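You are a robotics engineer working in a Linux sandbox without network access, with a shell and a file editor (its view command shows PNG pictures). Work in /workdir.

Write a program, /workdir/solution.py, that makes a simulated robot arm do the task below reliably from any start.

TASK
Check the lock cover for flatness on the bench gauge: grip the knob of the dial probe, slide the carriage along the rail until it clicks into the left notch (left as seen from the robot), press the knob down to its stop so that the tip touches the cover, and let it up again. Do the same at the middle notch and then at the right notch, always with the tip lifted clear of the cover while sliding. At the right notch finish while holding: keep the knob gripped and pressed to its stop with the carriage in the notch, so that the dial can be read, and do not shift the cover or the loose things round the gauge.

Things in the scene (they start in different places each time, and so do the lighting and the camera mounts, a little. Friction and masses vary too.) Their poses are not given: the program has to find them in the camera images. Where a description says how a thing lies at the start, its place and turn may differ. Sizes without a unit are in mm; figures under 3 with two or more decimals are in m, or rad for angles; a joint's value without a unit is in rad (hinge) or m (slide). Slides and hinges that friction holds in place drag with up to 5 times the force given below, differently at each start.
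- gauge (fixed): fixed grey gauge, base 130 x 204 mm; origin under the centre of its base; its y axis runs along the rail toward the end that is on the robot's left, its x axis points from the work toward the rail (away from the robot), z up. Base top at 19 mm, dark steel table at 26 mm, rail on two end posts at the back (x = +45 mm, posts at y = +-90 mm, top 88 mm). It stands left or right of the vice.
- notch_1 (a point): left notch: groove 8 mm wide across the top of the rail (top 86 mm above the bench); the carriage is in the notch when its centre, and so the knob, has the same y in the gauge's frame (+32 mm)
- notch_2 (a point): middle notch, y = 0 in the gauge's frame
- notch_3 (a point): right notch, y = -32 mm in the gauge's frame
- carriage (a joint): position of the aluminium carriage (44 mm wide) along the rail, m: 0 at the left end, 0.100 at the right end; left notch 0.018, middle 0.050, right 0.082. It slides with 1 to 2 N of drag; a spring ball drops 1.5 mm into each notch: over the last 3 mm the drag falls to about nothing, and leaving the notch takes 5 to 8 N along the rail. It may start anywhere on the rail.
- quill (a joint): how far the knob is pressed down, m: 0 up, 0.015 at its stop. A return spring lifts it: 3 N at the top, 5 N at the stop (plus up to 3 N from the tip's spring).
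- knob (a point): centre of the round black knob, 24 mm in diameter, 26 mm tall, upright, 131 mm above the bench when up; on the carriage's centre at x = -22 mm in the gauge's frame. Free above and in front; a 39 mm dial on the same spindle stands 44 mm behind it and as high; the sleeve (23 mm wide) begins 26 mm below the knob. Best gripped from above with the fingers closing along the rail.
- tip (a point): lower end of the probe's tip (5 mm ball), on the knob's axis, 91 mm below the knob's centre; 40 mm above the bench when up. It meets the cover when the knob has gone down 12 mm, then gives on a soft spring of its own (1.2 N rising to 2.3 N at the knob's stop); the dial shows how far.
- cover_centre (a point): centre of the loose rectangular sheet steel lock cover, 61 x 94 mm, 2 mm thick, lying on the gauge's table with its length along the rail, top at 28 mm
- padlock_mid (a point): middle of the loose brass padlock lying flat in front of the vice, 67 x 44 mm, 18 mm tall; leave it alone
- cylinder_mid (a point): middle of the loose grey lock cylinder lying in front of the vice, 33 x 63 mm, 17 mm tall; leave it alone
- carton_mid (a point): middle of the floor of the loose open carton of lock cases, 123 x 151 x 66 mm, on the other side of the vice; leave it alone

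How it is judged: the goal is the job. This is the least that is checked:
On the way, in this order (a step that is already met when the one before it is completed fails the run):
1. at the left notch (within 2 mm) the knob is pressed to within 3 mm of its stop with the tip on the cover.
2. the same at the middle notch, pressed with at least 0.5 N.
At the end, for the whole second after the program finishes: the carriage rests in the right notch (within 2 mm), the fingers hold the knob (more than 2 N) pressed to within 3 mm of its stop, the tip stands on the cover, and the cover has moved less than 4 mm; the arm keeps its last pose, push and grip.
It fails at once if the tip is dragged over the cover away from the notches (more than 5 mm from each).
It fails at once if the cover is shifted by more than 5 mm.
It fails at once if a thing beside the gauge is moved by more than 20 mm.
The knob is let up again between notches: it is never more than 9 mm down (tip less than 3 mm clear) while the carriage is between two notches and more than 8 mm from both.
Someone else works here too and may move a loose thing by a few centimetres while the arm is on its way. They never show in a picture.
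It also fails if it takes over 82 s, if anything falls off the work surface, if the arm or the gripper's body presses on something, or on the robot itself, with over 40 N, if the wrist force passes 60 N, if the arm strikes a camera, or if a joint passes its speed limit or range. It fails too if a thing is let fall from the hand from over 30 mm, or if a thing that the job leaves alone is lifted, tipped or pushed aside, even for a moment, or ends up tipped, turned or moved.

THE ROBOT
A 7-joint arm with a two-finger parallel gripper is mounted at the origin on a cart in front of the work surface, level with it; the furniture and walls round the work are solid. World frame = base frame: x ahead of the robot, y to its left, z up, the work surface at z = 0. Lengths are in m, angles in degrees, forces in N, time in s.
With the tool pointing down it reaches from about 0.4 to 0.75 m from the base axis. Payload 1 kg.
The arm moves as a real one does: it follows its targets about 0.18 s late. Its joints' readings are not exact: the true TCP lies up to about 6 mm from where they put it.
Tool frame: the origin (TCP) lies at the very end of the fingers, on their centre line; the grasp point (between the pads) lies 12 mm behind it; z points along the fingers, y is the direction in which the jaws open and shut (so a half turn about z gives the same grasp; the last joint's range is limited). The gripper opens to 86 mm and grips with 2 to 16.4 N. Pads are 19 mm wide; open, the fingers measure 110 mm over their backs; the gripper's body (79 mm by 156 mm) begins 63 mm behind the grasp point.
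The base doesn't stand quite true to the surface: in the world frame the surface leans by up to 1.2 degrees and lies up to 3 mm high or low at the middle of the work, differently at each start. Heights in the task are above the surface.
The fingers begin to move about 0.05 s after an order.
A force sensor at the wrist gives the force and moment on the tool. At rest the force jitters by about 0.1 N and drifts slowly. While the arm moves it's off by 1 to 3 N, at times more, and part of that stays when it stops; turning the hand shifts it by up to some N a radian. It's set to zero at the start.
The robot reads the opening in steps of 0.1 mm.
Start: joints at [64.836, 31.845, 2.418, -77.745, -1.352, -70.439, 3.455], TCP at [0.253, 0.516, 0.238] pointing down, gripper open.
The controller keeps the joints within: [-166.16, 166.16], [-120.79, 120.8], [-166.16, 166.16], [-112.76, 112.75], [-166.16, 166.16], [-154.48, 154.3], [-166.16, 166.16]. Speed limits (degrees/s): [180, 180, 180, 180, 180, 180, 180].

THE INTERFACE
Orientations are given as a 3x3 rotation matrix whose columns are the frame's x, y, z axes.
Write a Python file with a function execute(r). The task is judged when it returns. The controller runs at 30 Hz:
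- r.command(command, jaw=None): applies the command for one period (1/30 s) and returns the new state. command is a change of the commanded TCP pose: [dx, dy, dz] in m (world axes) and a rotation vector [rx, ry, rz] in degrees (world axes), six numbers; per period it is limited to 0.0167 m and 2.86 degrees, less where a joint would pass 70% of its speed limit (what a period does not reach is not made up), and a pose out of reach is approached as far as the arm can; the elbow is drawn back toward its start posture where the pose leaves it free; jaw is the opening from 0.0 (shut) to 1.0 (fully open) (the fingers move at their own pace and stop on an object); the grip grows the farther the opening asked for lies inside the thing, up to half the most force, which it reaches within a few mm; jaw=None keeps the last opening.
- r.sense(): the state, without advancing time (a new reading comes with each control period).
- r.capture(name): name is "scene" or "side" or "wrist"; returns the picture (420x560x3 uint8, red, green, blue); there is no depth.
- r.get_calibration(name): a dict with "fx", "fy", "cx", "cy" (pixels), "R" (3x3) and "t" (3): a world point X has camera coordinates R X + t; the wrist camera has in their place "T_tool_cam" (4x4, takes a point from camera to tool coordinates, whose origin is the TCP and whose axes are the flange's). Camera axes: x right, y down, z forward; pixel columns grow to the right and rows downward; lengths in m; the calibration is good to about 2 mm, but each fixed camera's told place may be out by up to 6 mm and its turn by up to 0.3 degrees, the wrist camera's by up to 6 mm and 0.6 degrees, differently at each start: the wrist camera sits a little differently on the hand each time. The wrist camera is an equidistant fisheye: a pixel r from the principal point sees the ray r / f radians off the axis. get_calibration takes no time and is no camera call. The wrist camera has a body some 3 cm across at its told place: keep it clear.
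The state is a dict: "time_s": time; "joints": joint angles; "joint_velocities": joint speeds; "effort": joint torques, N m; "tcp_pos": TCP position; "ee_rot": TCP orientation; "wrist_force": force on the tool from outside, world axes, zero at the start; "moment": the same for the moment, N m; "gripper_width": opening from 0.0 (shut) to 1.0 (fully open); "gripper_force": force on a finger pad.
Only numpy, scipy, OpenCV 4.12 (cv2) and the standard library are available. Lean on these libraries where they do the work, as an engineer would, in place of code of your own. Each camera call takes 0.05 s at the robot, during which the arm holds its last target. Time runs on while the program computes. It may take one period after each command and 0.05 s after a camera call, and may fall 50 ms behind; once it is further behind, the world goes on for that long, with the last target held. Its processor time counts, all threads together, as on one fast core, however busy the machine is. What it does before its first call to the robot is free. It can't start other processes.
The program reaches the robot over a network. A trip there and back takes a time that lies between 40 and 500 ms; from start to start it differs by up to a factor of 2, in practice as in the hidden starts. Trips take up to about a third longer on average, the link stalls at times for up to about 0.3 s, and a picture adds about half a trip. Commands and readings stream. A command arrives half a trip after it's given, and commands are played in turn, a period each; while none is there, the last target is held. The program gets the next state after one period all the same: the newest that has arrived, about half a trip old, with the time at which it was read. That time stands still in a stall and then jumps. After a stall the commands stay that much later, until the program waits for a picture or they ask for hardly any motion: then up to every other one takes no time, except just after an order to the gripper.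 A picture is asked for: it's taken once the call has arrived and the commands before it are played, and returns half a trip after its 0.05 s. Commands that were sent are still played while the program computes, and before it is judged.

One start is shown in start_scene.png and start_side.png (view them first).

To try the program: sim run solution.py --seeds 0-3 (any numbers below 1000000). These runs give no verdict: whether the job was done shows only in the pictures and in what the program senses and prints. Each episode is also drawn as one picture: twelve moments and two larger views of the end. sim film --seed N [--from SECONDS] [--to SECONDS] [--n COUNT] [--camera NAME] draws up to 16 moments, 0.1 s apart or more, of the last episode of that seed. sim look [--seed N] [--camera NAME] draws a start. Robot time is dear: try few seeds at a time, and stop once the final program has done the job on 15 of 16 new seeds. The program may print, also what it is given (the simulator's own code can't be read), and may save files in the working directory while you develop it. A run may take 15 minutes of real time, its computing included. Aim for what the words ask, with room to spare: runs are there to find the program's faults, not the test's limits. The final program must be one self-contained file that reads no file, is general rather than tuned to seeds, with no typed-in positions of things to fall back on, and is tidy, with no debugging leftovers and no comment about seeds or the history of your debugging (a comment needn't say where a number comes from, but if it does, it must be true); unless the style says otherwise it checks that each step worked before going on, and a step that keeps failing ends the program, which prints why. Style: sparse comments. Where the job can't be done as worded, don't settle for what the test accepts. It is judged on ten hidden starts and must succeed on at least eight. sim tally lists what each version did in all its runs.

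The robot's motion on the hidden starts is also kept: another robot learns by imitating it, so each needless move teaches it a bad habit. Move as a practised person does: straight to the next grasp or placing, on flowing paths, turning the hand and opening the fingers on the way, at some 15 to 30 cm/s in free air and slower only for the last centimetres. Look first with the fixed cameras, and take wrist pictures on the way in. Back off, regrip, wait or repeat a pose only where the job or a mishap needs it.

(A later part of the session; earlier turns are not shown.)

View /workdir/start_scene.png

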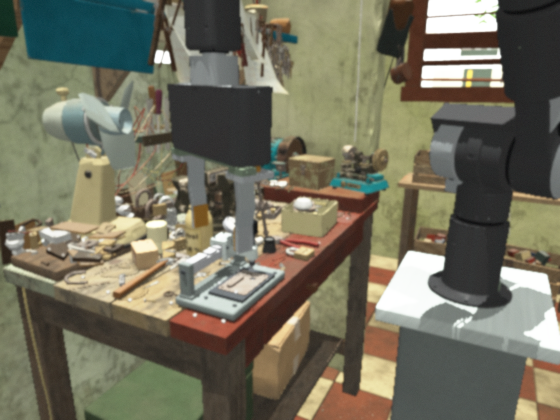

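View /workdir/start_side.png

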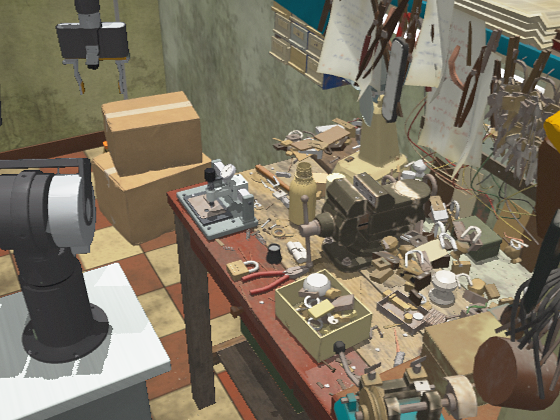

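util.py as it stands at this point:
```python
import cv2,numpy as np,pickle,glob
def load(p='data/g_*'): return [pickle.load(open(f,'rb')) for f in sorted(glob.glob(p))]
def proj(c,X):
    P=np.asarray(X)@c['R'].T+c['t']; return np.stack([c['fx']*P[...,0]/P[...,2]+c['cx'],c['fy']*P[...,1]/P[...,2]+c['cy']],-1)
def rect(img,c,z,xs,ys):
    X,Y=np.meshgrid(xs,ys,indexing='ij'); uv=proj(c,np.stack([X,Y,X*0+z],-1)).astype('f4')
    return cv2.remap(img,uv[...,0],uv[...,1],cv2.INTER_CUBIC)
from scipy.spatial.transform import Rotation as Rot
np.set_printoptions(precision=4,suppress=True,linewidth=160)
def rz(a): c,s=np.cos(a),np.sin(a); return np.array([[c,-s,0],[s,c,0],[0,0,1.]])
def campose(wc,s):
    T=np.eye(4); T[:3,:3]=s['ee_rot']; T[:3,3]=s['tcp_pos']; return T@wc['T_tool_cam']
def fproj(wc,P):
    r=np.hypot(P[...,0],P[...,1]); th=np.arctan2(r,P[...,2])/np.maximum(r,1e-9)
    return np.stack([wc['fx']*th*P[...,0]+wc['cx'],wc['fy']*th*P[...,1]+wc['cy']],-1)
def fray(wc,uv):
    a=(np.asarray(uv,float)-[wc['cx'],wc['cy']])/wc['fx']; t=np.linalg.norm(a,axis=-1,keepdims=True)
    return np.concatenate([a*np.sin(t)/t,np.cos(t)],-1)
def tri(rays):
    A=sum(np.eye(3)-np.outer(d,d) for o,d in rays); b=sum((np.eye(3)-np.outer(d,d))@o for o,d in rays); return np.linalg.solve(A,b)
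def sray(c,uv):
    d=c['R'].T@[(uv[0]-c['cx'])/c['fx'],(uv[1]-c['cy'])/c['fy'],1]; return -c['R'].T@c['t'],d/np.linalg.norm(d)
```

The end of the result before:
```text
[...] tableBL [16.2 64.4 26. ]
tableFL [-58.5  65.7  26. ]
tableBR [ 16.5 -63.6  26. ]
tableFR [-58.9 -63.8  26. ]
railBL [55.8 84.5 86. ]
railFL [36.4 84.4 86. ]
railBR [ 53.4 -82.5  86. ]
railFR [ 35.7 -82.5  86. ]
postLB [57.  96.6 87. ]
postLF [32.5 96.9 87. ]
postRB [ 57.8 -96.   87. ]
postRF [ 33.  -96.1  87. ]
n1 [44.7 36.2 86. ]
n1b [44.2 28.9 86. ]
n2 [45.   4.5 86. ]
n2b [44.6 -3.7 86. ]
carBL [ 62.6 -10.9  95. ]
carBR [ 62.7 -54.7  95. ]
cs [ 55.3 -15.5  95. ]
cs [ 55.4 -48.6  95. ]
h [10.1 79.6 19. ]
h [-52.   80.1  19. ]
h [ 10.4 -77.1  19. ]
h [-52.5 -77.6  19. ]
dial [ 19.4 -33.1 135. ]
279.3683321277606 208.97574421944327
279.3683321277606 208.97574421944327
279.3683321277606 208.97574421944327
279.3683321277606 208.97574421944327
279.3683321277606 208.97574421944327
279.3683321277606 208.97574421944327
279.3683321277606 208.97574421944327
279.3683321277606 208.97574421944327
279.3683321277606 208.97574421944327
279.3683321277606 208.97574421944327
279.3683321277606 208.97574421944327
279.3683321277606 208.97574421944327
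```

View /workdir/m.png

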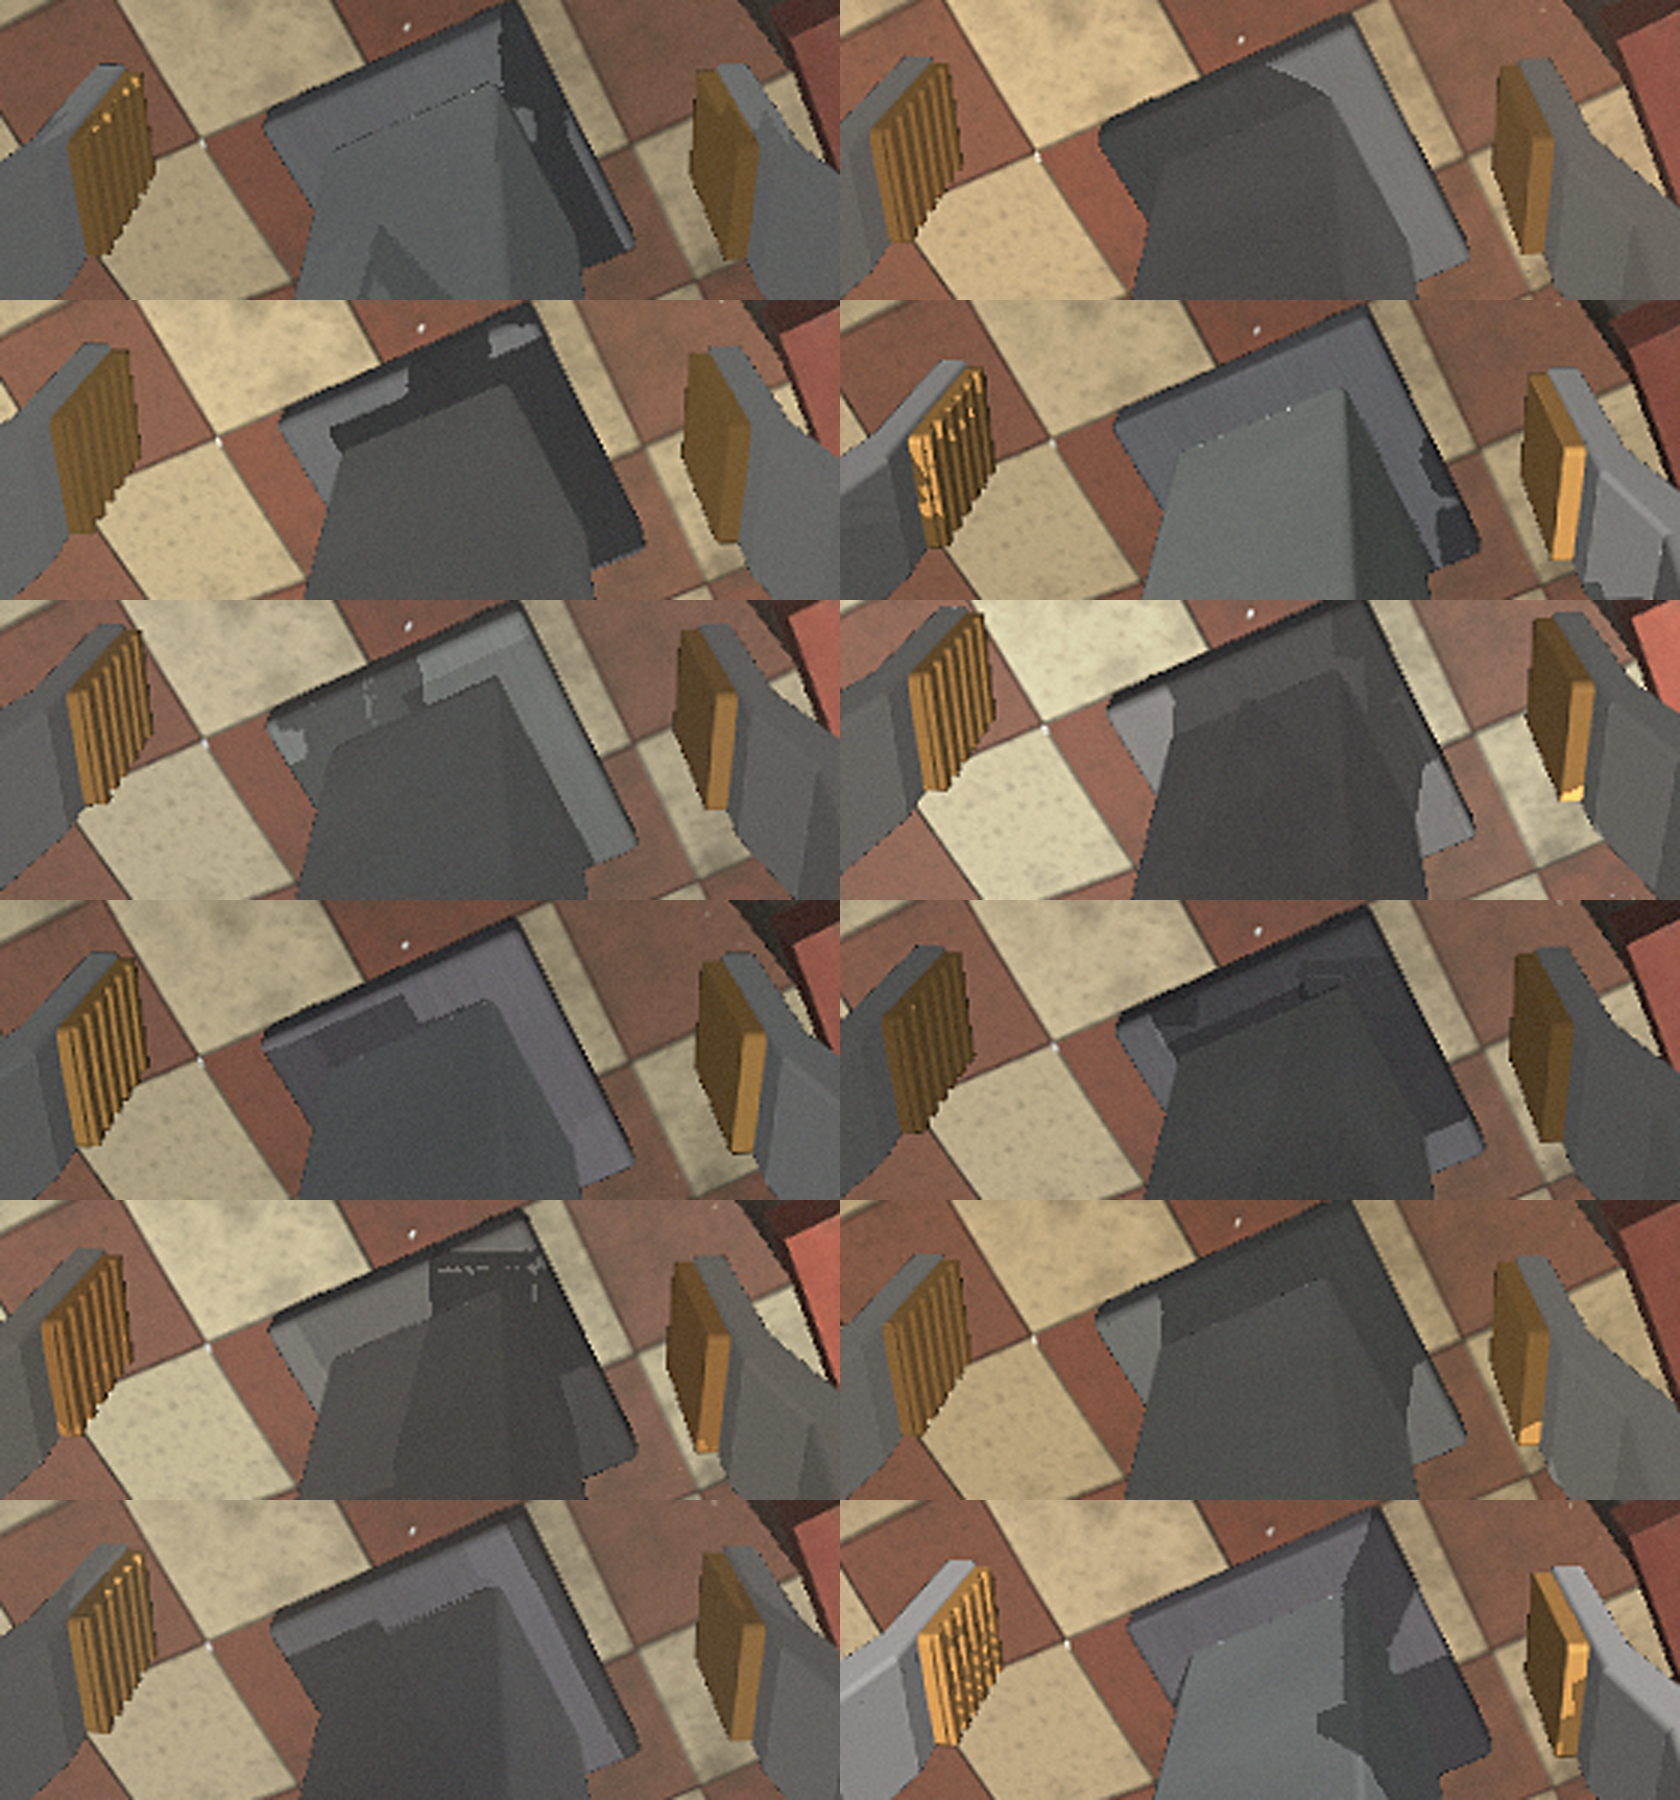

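```bash
cd /workdir; cat > pads.py <<'E'
from util import *
D=load('data/e_*'); G=load()
def padmask(im):
    f=cv2.GaussianBlur(im,(0,0),.7).astype('f4')+1
    r,g,b=f[...,0],f[...,1],f[...,2]
    return ((g-b)/r>.27)&(b/g<.62)
I=[]
for d in D[2:4]:
  row=[]
  for k in (1,2):
    im,s=d['pics'][k]; w=s['gripper_width']*.043; wc=d['wc']; Ti=np.linalg.inv(wc['T_tool_cam'])
    z=cv2.resize(im[240:330,120:390,::-1],None,fx=7,fy=7,interpolation=cv2.INTER_CUBIC)
    for sg in (-1,1):
      P=np.array([[.0095,sg*w,0],[-.0095,sg*w,0],[-.0095,sg*w,-.024],[.0095,sg*w,-.024]])@Ti[:3,:3].T+Ti[:3,3]
      cv2.polylines(z,[((fproj(wc,P)-[120,240]+.5)*7).astype('i4')],True,(0,255,0))
    I.append(z)
cv2.imwrite('m.png',np.vstack(I[:3]))
I=[np.hstack([g['wrist'][235:335,120:400,::-1],np.repeat(padmask(g['wrist'])[235:335,120:400,None]*255,3,2).astype('u1')]) for g in G]
I+=[np.hstack([p[0][235:335,120:400,::-1],np.repeat(padmask(p[0])[235:335,120:400,None]*255,3,2).astype('u1')]) for d in D for p in d['pics']]
cv2.imwrite('m2.png',np.vstack([np.hstack(I[i:i+3]) for i in range(0,24,3)]))
E
python3 pads.py
```

View /workdir/m.png

View /workdir/m2.png

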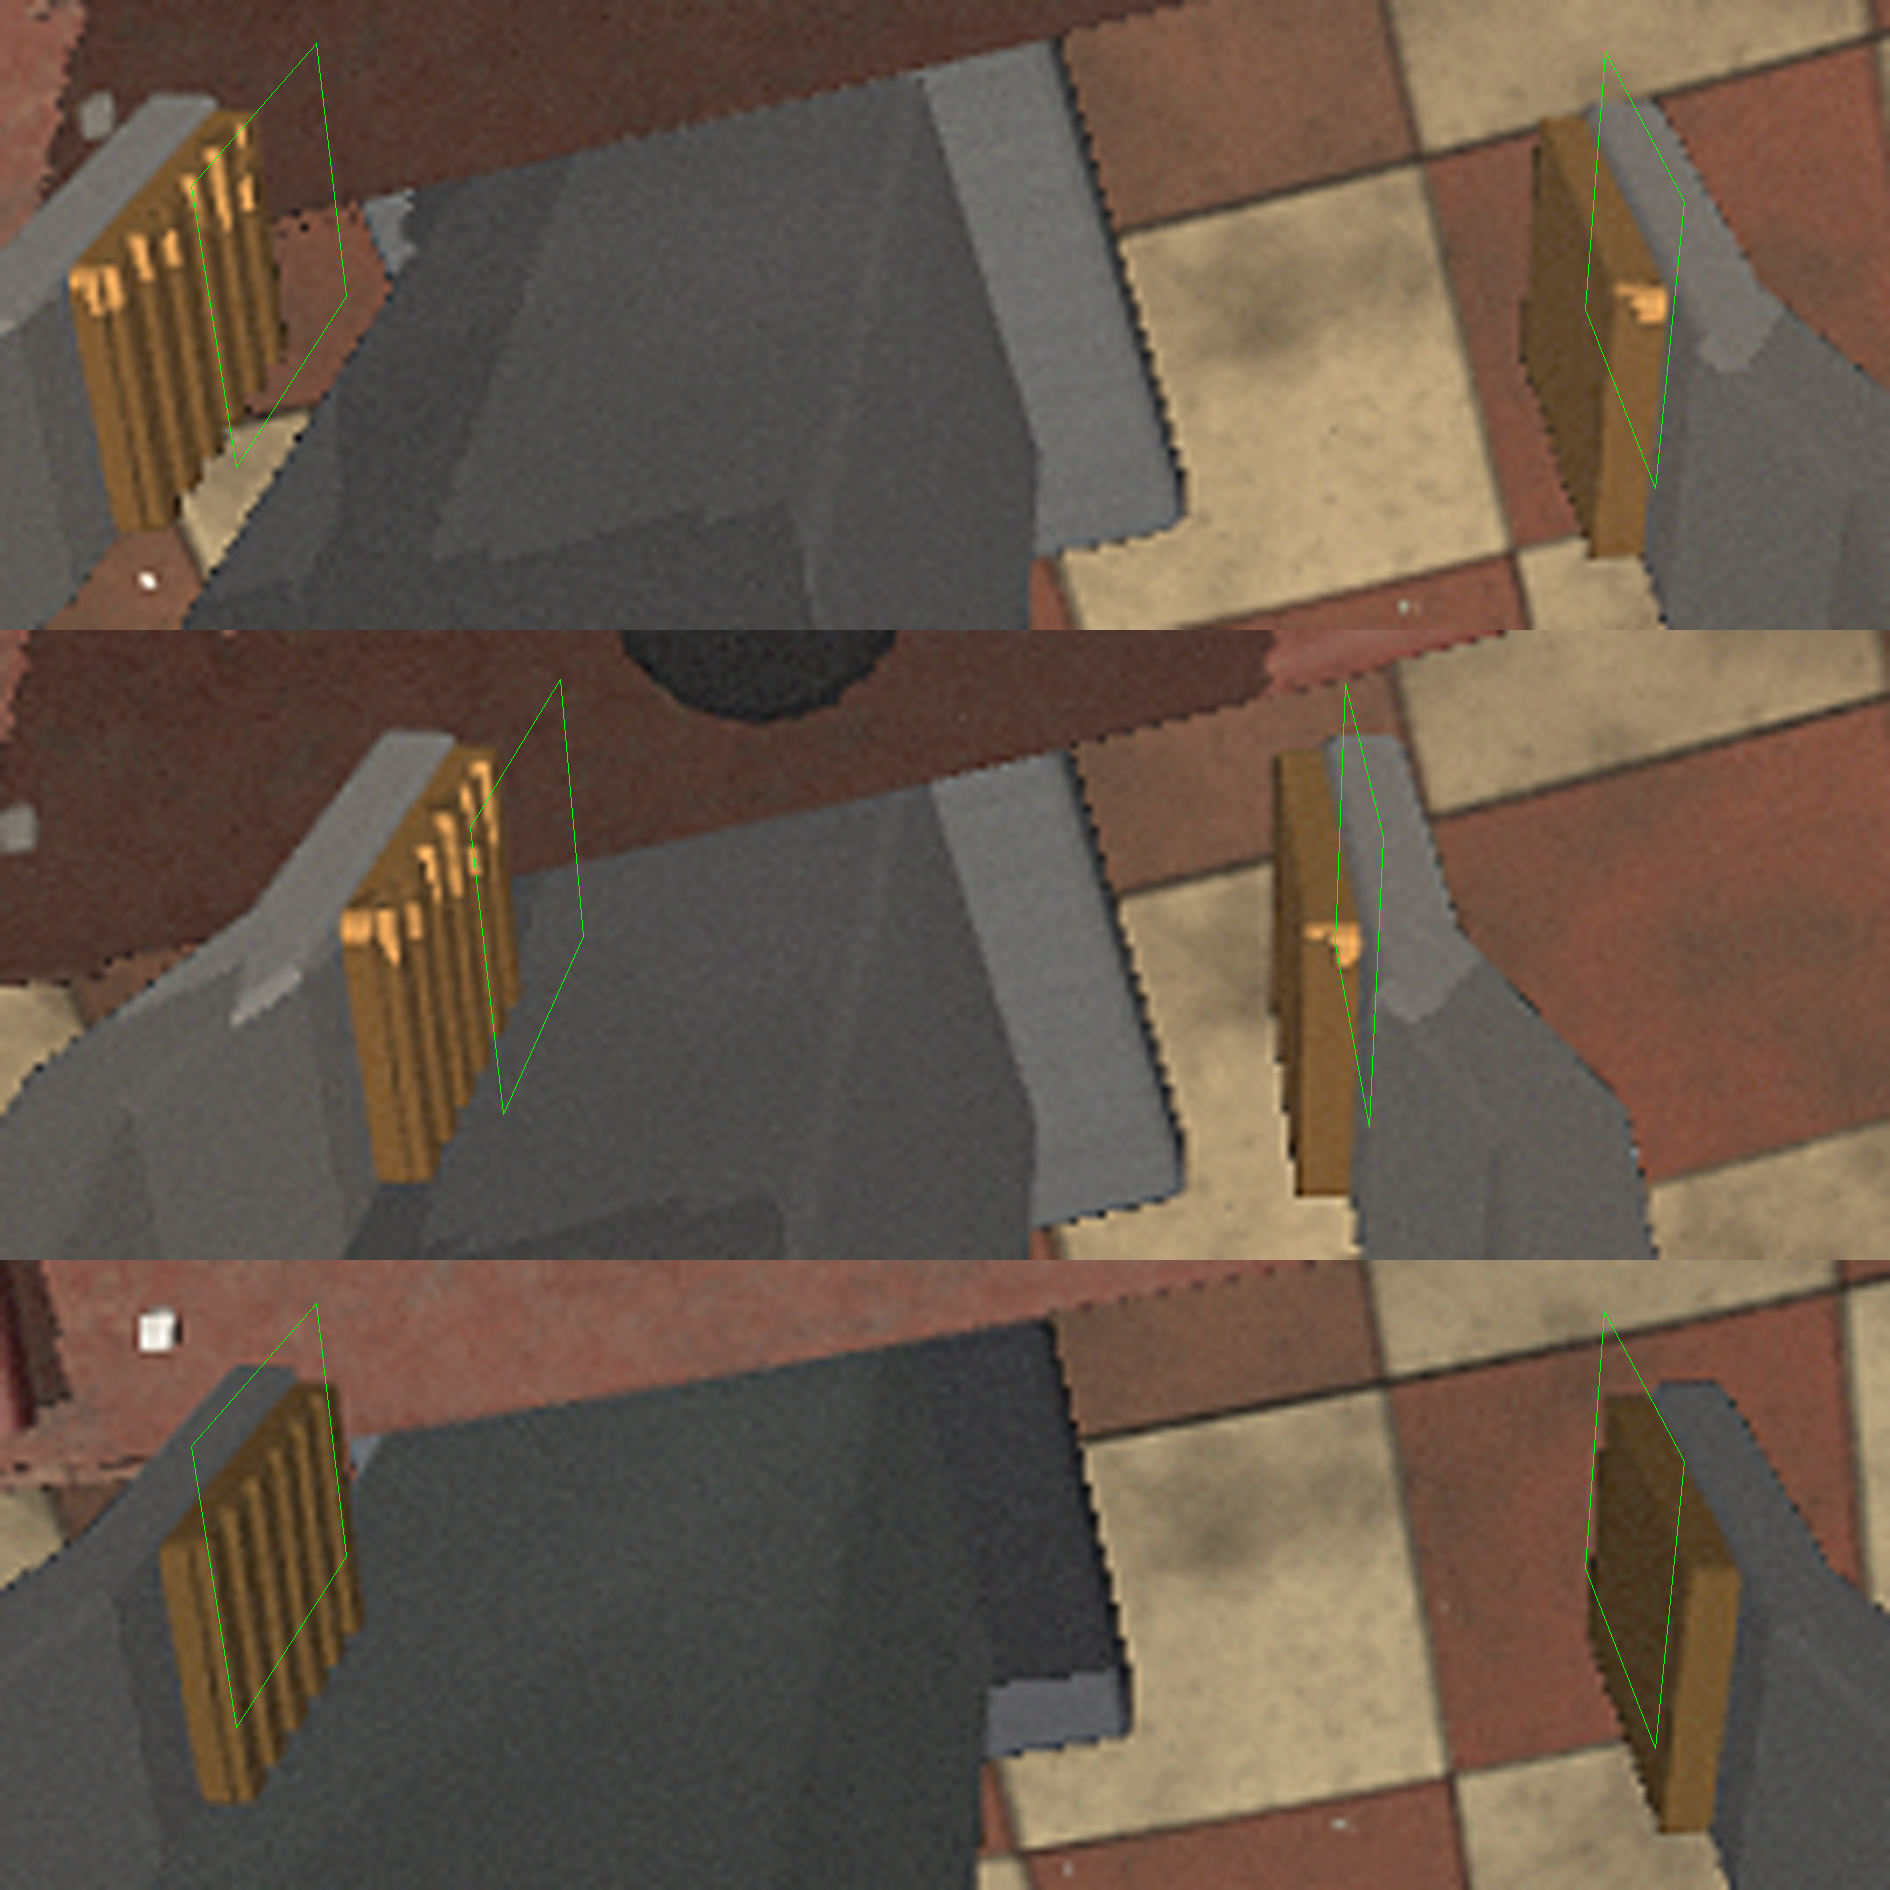

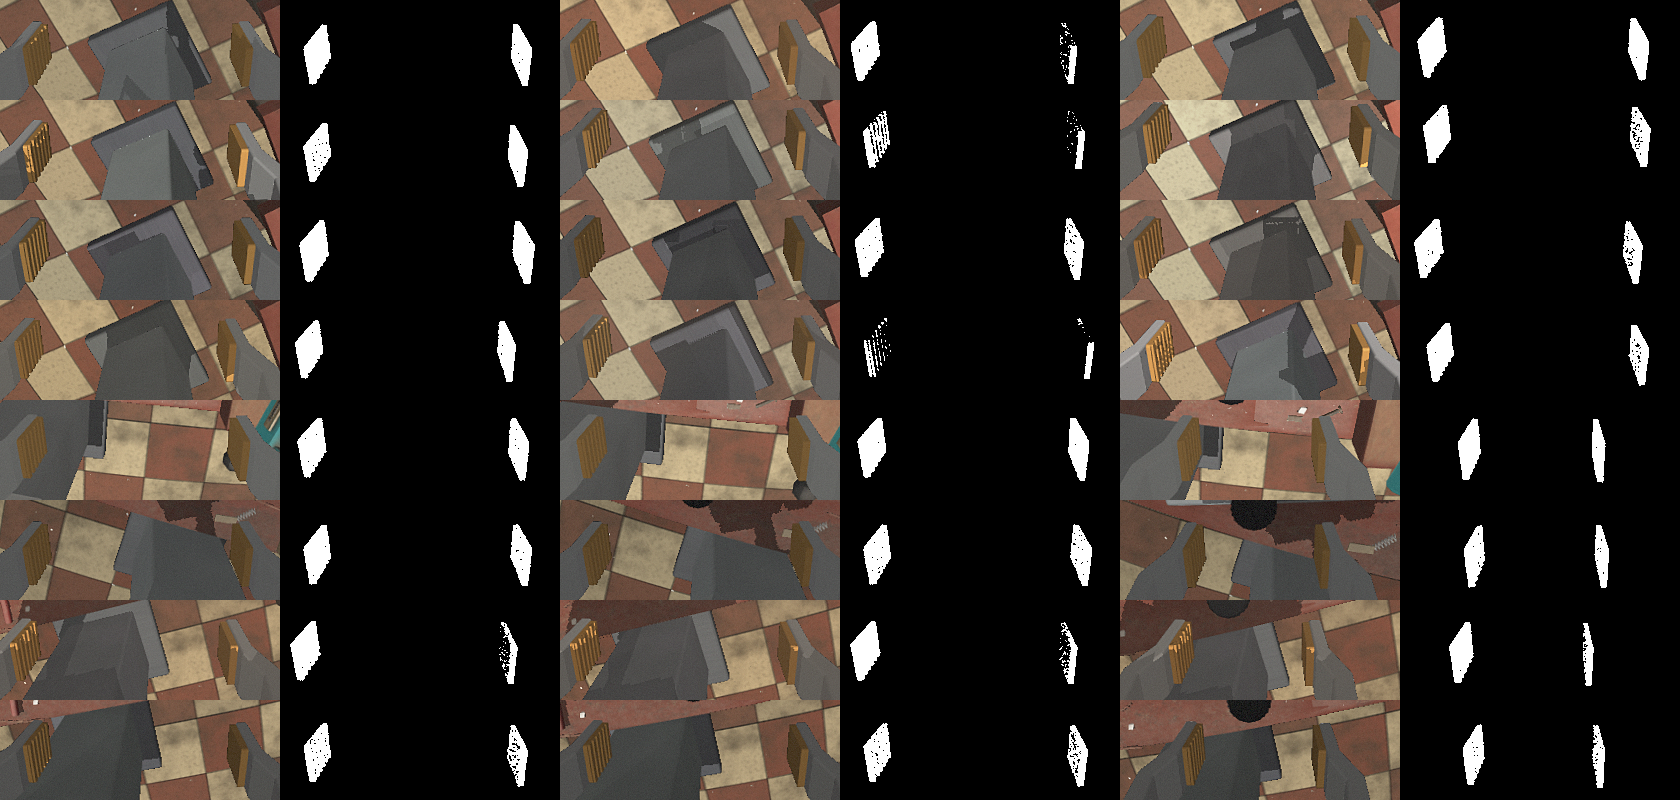

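```bash
cd /workdir; cat > vis.py <<'E'
"""Check the lock cover on the bench gauge at its left, middle and right notch."""
import cv2
import numpy as np
from scipy.optimize import least_squares
from scipy.spatial.transform import Rotation

cv2.setNumThreads(1)

MM = 1e-3
OPENING = 86 * MM
KNOB_X, KNOB_Z, KNOB_RADIUS = -22 * MM, 131 * MM, 12 * MM

# Straight edges of the gauge seen from above: ends (mm, gauge frame), the cue that is higher on
# the left of the edge, and whether the edge rides on the carriage.
GREY, BRIGHT = 0, 1
EDGES = [
    ((-65, 96, 18), (-65, -96, 18), GREY, False),
    ((-60, -102, 18), (25, -102, 18), GREY, False),
    ((65, -90, 18), (65, 90, 18), GREY, False),
    ((25, 102, 18), (-60, 102, 18), GREY, False),
    ((12, -64, 26), (-55, -64, 26), BRIGHT, False),
    ((-55, 64, 26), (12, 64, 26), BRIGHT, False),
    ((16.5, 60, 26), (16.5, -60, 26), BRIGHT, False),
    ((36, 80, 86), (36, -80, 86), BRIGHT, False),
    ((54, -80, 86), (54, 80, 86), BRIGHT, False),
    ((38, -83.5, 86), (52, -83.5, 86), BRIGHT, False),
    ((52, 83.5, 86), (38, 83.5, 86), BRIGHT, False),
    ((62.5, -19, 95), (62.5, 19, 95), GREY, True),
    ((42, -22, 95), (60, -22, 95), BRIGHT, True),
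    ((60, 22, 95), (42, 22, 95), BRIGHT, True),
]


class Failure(Exception):
    pass


def pose(rotation, position):
    T = np.eye(4)
    T[:3, :3], T[:3, 3] = rotation, position
    return T


def turn(rotvec):
    return Rotation.from_rotvec(rotvec).as_matrix()


def apply(T, points):
    return np.asarray(points) @ T[:3, :3].T + T[:3, 3]


def unit(v):
    return v / np.linalg.norm(v, axis=-1, keepdims=True)


def sample(image, uv):
    return cv2.remap(image, uv.astype(np.float32), None, cv2.INTER_LINEAR, borderMode=cv2.BORDER_REPLICATE)


def greyness(rgb):
    """High on the blue-grey gauge, low on the warm bench and cover, in light and in shade."""
    red, blue = rgb[..., 0], rgb[..., 2]
    return (blue - red) / (blue + red + 20)


class View:
    """A picture with the camera that took it."""

    def __init__(self, image, calibration, camera_pose=None):
        self.rgb = cv2.GaussianBlur(image.astype(np.float32), (0, 0), 0.8)
        self.focal = np.array([calibration["fx"], calibration["fy"]])
        self.centre = np.array([calibration["cx"], calibration["cy"]])
        self.fisheye = camera_pose is not None
        self.from_world = np.linalg.inv(camera_pose) if self.fisheye else pose(calibration["R"], calibration["t"])

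    def project(self, points):
        p = apply(self.from_world, points)
        xy, z = p[..., :2], p[..., 2:]
        if not self.fisheye:
            return self.focal * xy / z + self.centre
        radius = np.linalg.norm(xy, axis=-1, keepdims=True) + 1e-12
        return self.focal * xy * np.arctan2(radius, z) / radius + self.centre


def calibrate_wrist(image, calibration, opening):
    """Camera pose in the tool frame, corrected so that the orange pads appear where they are."""
    told = calibration["T_tool_cam"]
    view = View(image, calibration, told)
    red, green, blue = cv2.split(view.rgb + 1)
    orange = ((green - blue) / red > 0.22) & (blue / green < 0.72)
    mask = cv2.morphologyEx(orange.astype(np.uint8), cv2.MORPH_OPEN, np.ones((3, 3), np.uint8))
    _, _, stats, centres = cv2.connectedComponentsWithStats(mask)
    pads = [np.array([(x, side * (opening / 2 + y), z) for x in (-9.5 * MM, 9.5 * MM)
                      for y in (0, 2.6 * MM) for z in (-0.5 * MM, -26 * MM)]) for side in (-1, 1)]

    def outline(points):
        m = cv2.moments(cv2.convexHull(view.project(points).astype(np.float32)))
        return np.array([m["m10"], m["m01"]]) / m["m00"], m["m00"]

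    seen = []
    for pad in pads:
        centre, area = outline(pad)
        distance = np.linalg.norm(centres - centre, axis=1)
        distance[abs(stats[:, cv2.CC_STAT_AREA] / area - 1) > 0.35] = np.inf
        if distance.min() > 35:
            raise Failure("the finger pads are not seen in the wrist picture")
        seen.append(centres[distance.argmin()])

    def shift(q):
        return pose(turn([0, 0, q[3]]), q[:3])

    def misfit(q):
        return np.concatenate([outline(apply(shift(q), pad))[0] - c for pad, c in zip(pads, seen)])

    fit = least_squares(misfit, np.full(4, 1e-3), diff_step=0.1, max_nfev=8)
    return np.linalg.inv(shift(fit.x)) @ told


def search_gauge(view, centre, reach, yaws, step):
    """Best match of the gauge's plan (grey base, warm cover, warm bench round it) in a top view."""
    half = round(0.14 / step)
    axes = [c + step * np.arange(-n, n + 1) for c, n in zip(centre, np.rint(np.array(reach) / step) + half)]
    grid = np.stack(np.meshgrid(*axes, [21 * MM], indexing="ij"), -1)[:, :, 0]
    top = sample(np.clip(greyness(view.rgb), -0.16, -0.02) / 0.14, view.project(grid))
    u, v = np.mgrid[-half:half + 1, -half:half + 1] * step / MM
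    found = []
    for yaw in yaws:
        x, y = u * np.cos(yaw) + v * np.sin(yaw), v * np.cos(yaw) - u * np.sin(yaw)
        base = (abs(x) < 65) & (abs(y) < 102)
        cover = (abs(x + 22) < 30) & (abs(y) < 47)
        bench = (x > -85) & (x < 30) & (abs(y) < 122) & ~base
        plan = sum(w * part / part.sum() for w, part in ((1, base & ~cover), (-0.4, cover), (-0.6, bench)))
        _, score, _, (j, i) = cv2.minMaxLoc(cv2.matchTemplate(top, plan.astype(np.float32), cv2.TM_CCORR))
        found.append((score, axes[0][i + half], axes[1][j + half], yaw))
    score, x, y, yaw = max(found)
    if score < 0.3:
        raise Failure(f"the gauge is not seen (match {score:.2f})")
    return pose(turn([0, 0, yaw]), [x, y, 0])


def search_knob(view, gauge):
    """The darkest knob-sized spot along the knob's track, as (x, y) in the gauge's frame."""
    track = np.stack(np.meshgrid(KNOB_X + np.arange(-10, 11) * MM, np.arange(-60, 61) * MM, [KNOB_Z]), -1)[:, :, 0]
    uv = view.project(apply(gauge, track))
    size = int(0.8 * np.linalg.norm(uv[60, 0] - uv[60, -1]) * 1.2) | 1
    disc = cv2.getStructuringElement(cv2.MORPH_ELLIPSE, (size, size)).astype(np.float32)
    level = sample(cv2.filter2D(np.log(view.rgb.max(2) + 5), -1, disc / disc.sum()), uv)
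    return track.reshape(-1, 3)[level.argmin(), :2]


def edge_model(view, gauge, slide):
    """Edge points in the gauge's frame with their directions, cues and carriage flags."""
    rows = []
    for gi,(a, b, cue, rides) in enumerate(EDGES):
        a, b = np.array(a) * MM, np.array(b) * MM
        count = int(np.clip(np.linalg.norm(b - a) / (4 * MM), 10, 30))
        rows.append(np.c_[np.linspace(a, b, count), np.tile([*unit(b - a), cue, rides,gi], (count, 1))])
    eye = np.linalg.inv(view.from_world @ gauge)[:3, 3] - [KNOB_X, slide, KNOB_Z]
    angle = np.linspace(0, 2 * np.pi, 40, endpoint=False)
    out = np.c_[np.cos(angle), np.sin(angle), 0 * angle]
    far = out @ eye < KNOB_RADIUS
    rim = [KNOB_X, 0, KNOB_Z] + KNOB_RADIUS * out + np.outer(np.where(far, 10.5, -10.5) * MM, [0, 0, 1])
    rows.append(np.c_[rim, np.cross(out, [0, 0, 1]), np.tile([BRIGHT, True], (len(rim), 1)),20+far])
    rows = np.vstack(rows)
    return rows[:, :3], rows[:, 3:6], rows[:, 6].astype(int), rows[:, 7],rows[:,8]


def fit_gauge(view, gauge, slide, ranges=(8, 5, 3, 2), dbg=None):
    """Fit the gauge's pose and the carriage's y to the edges in a wrist picture."""
    cues = [6 * greyness(view.rgb), np.log(view.rgb.mean(2) + 5)]
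    points, along, cue, rides, gi = edge_model(view, gauge, slide)

    def moved(q):
        return gauge @ pose(turn(q[:3]), q[3:6])

    def pixels(q, offset=0):
        return view.project(apply(moved(q), points + offset + np.outer(rides, [0, slide + q[6], 0])))

    # Edges behind the carriage, the dial and the knob are left out.
    q = np.zeros(7)
    spine = np.linspace([KNOB_X, slide, KNOB_Z], [62 * MM, slide, 95 * MM], 12)
    centres, sides = (view.project(apply(gauge, spine + [0, y, 0])) for y in (0, 24 * MM))
    gap = np.linalg.norm(pixels(q)[:, None] - centres, axis=2) / np.linalg.norm(sides - centres, axis=1)
    visible = (rides > 0) | (gap.min(1) > 1)

    for reach in ranges:
        uv = pixels(q)
        left = unit(pixels(q, along * MM) - uv) @ [[0, -1], [1, 0]]
        steps = np.arange(-reach - 1, reach + 1.01, 0.25)
        lines = uv[:, None] + steps[:, None] * left[:, None]
        profile = np.where(cue[:, None] == GREY, *(sample(c, lines) for c in cues))
        rise = profile[:, 8:] - profile[:, :-8]
        best = rise.argmax(1)
        used = visible & (rise.max(1) > 0.1) & (best > 0) & (best < rise.shape[1] - 1)
        target = uv + steps[best + 4, None] * left

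        def misfit(p):
            lean = moved(p)[:2, 2] / np.radians(1.0)
            return np.r_[((pixels(p) - target) * left).sum(1)[used], lean]

        fit = least_squares(misfit, q, loss="cauchy", f_scale=reach / 4, x_scale="jac", max_nfev=5)
        q = fit.x
    agree = np.zeros(len(points), bool)
    agree[used] = abs(fit.fun[:-2]) < 1
    if dbg is not None: dbg.update(uv=pixels(q),agree=agree,visible=visible,used=used,res=((pixels(q) - target) * left).sum(1),gi=gi,sh=(agree[visible & (rides == 0)].mean(), agree[rides > 0].mean()))
    if min(agree[visible & (rides == 0)].mean(), agree[rides > 0].mean()) < 0.0:
        raise Failure("the gauge's edges do not fit the wrist picture")
    return moved(q), slide + q[6]


def locate(view, rough, dbg=None):
    yaw = np.arctan2(rough[1, 0], rough[0, 0])
    gauge = search_gauge(view, rough[:2, 3], (0.03, 0.03), yaw + np.radians(np.arange(-7.5, 8, 1.5)), 2.5 * MM)
    return fit_gauge(view, gauge, search_knob(view, gauge)[1],dbg=dbg)
E
cat > tv.py <<'E'
from util import *
import vis,time
from vis import *
for g in load():
    t=time.time(); T=calibrate_wrist(g['wrist'],g['wrist_c'],.086); told=g['wrist_c']['T_tool_cam']; E=T@np.linalg.inv(told)
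    v=View(g['side'],g['side_c']); G=search_gauge(v,(.55,0),(.2,.45),np.radians(np.arange(-45,46,3)),.004); k=search_knob(v,G)
    print(E[:3,3]*1000,np.degrees(E[1,0]).round(2),G[:2,3],k,round(time.time()-t,3))
I=[];res={}
for d in load('data/e_*'):
    Tc=calibrate_wrist(d['pics'][0][0],d['wc'],.086); print((Tc-d['wc']['T_tool_cam'])[:3,3]*1000,(calibrate_wrist(d['pics'][2][0],d['wc'],.086*.6)-d['wc']['T_tool_cam'])[:3,3]*1000)
    x,y,yaw,_=d['coarse']
    for im,s in d['pics']:
        t=time.time(); v=View(im,d['wc'],pose(s['ee_rot'],s['tcp_pos'])@Tc); dbg={}
        G,sl=locate(v,pose(rz(yaw),[x,y,0]),dbg)
        print(G[:3,3]*1000,Rot.from_matrix(G[:3,:3]).as_euler('xyz',degrees=True),round(sl*1000,2),apply(G,[KNOB_X,sl,KNOB_Z])*1000,np.round(dbg['sh'],2),round(time.time()-t,3))
        z=cv2.resize(im[60:260,80:420,::-1],None,fx=2,fy=2,interpolation=cv2.INTER_CUBIC)
        for p,a,vv in zip(dbg['uv'],dbg['agree'],dbg['visible']):
            if vv: cv2.circle(z,tuple(((p-[80,60])*2+1).astype(int)),1,(0,255,0) if a else (0,0,255),-1)
        I.append(z)
        for g in np.unique(dbg['gi']): res.setdefault(g,[]).append(np.median(dbg['res'][(dbg['gi']==g)&dbg['used']]))
for g in res: print(g,np.round(res[g],1),np.nanmedian(res[g]).round(2))
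cv2.imwrite('m.png',np.vstack([np.hstack(I[i:i+3]) for i in range(0,12,3)]))
E
OMP_NUM_THREADS=1 python3 tv.py
```

View /workdir/m.png

```text
[ 4.1847 -1.4801  2.7838] 0.6 [0.442 0.228] [-0.019  0.008] 0.039
[3.2995 4.3669 2.1303] 0.35 [ 0.442 -0.248] [-0.022 -0.034] 0.035
[0.6332 0.1357 3.6212] 0.23 [ 0.446 -0.252] [-0.026 -0.048] 0.033
[ 5.201  -0.6608  0.2302] -0.34 [ 0.446 -0.224] [-0.024 -0.046] 0.032
[-0.3609  0.2189 -3.2891] 0.48 [ 0.446 -0.228] [-0.019  0.012] 0.033
[-3.4873 -1.2552 -1.1115] -0.19 [ 0.426 -0.236] [-0.026  0.017] 0.033
[ 1.1843 -1.5193  5.7031] 0.32 [0.438 0.164] [-0.02   0.039] 0.032
[1.1427 1.9698 2.5572] 0.39 [ 0.438 -0.256] [-0.024 -0.054] 0.033
[2.3093 2.2655 2.5233] -0.28 [0.454 0.22 ] [-0.021  0.037] 0.033
[ 4.3925  4.1233 -1.7675] 0.34 [0.446 0.192] [-0.019 -0.033] 0.036
[ 0.8309 -2.1743  2.9532] 0.07 [ 0.45  -0.208] [-0.021 -0.029] 0.033
[ 5.5734 -1.5343 -1.0587] -0.15 [0.438 0.176] [-0.019 -0.04 ] 0.034
[0.5677 0.3775 3.7056] [0.6681 0.2653 3.6039]
[ 463.5313 -237.4011   -6.2879] [ 0.4633 -2.5191  5.0952] -47.09 [ 440.1976 -287.8246  123.2338] [0.89 0.89] 0.051
[ 462.7837 -236.8658   -7.0553] [ 0.6491 -2.6187  4.9961] -46.82 [ 439.1588 -287.4198  122.2644] [0.91 0.83] 0.049
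[ 462.6913 -237.0954   -6.7099] [ 0.6331 -2.6902  4.9615] -46.68 [ 438.859  -287.4698  122.59  ] [0.9  0.69] 0.049
[ 4.1464 -0.9164  2.8007] [ 3.958  -0.5091  2.6028]
[456.3353 240.1572   2.6083] [ 1.3115 -1.7001 18.9526] 10.74 [429.3425 239.0687 133.1093] [0.98 0.84] 0.049
[456.3473 239.1112   1.9537] [ 1.4012 -1.6652 18.8834] 10.96 [429.421  238.1005 132.488 ] [0.94 0.81] 0.048
[456.3124 239.0855   2.2665] [ 1.465  -1.7647 18.9107] 11.0 [429.2076 237.8848 132.7652] [0.96 0.83] 0.049
[3.2103 4.7199 2.0915] [3.2167 4.6448 2.0742]
[ 453.7138 -236.9158   -3.2037] [ -0.1622  -0.6917 -14.77  ] -33.8 [ 422.3892 -263.2298  127.6163] [0.97 0.97] 0.049
[ 452.7169 -236.4846   -3.7441] [ -0.03    -0.5912 -14.801 ] -33.71 [ 421.547  -263.044   127.0395] [0.95 0.79] 0.049
[ 452.7908 -236.6643   -3.3006] [ -0.1095  -0.6761 -14.8971] -33.77 [ 421.4192 -263.0067  127.495 ] [0.97 0.81] 0.048
[ 5.3528 -1.0158  0.1797] [ 5.2925 -1.0039  0.3933]
[ 457.2222 -228.561    -6.1367] [  0.4096  -1.7832 -12.2691] -37.06 [ 423.6851 -260.1548  123.8471] [0.95 0.94] 0.05
[ 456.1212 -227.7926   -7.4122] [  0.521   -1.627  -12.3398] -36.99 [ 422.8538 -259.6026  122.5687] [0.93 0.9 ] 0.049
[ 456.0878 -227.689    -7.0143] [  0.5956  -1.7957 -12.3596] -36.87 [ 422.4278 -259.4484  122.8418] [0.9 0.8] 0.049
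0.0 [ 0.2 -0.   0.   0.   0.3  0.   0.   0.  -0.1  0.3 -0.  -0. ] 0.01
1.0 [-0.   0.   0.  -0.  -0.2 -0.2 -0.  -0.   0.   0.   0.   0. ] -0.0
2.0 [ 0.  -0.1 -0.2  0.2  0.2 -0.  -0.  -0.2 -0.2 -0.  -0.  -0.2] -0.01
3.0 [ 0.  -0.2 -0.   0.3 -0.  -0.2  0.   0.  -0.3 -0.  -0.  -0.2] -0.03
4.0 [ nan  nan  nan -0.7 -0.5 -0.4 -0.2 -0.2 -0.   nan  nan  nan] -0.32
5.0 [-0.1 -0.3 -0.2 -0.  -0.2 -0.3 -0.5 -0.5 -0.2 -0.1 -0.2 -0.3] -0.24
6.0 [-0.3 -0.5 -0.5 -0.4 -0.6 -0.5 -0.5 -0.5 -0.5 -0.7 -0.8 -0.8] -0.5
7.0 [ 0.  -0.  -0.   0.2  0.2 -0.   0.3 -0.  -0.  -0.2  0.  -0.3] -0.01
8.0 [-0.8 -0.5 -0.7 -0.7 -0.7 -0.7 -0.3 -0.5 -0.7 -0.5 -0.5 -0.5] -0.61
9.0 [ 0.   0.1  0.1 -0.   0.   0.  -0.2 -0.  -0.   0.1  0.1 -0. ] 0.01
10.0 [-0.   0.1  0.   0.   0.1  0.2 -0.   0.   0.1  0.   0.1 -0.1] 0.04
11.0 [0.7 1.3 1.1 1.2 1.6 1.5 1.  1.  1.  0.9 0.7 1.4] 1.07
12.0 [-0.5 -0.5 -0.5 -0.1 -0.   0.  -0.8 -0.5 -1.  -0.2 -0.  -0.2] -0.36
13.0 [-0.2 -0.5 -0.4 -0.   0.2  0.2 -0.6 -0.3 -0.5 -0.6 -0.5 -0.5] -0.42
20.0 [ 0.6  0.5  0.2  0.2  0.2  0.2  0.3 -0.  -0.1  0.4  0.5  0.3] 0.24
21.0 [ 0.2  0.   0.   0.6  0.3  0.3  0.2  0.  -0.2 -0.   0.2  0.3] 0.19
numpy/_core/fromnumeric.py:3860: RuntimeWarning: Mean of empty slice.
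  return _methods._mean(a, axis=axis, dtype=dtype,
numpy/_core/_methods.py:144: RuntimeWarning: invalid value encountered in scalar divide
  ret = ret.dtype.type(ret / rcount)
```

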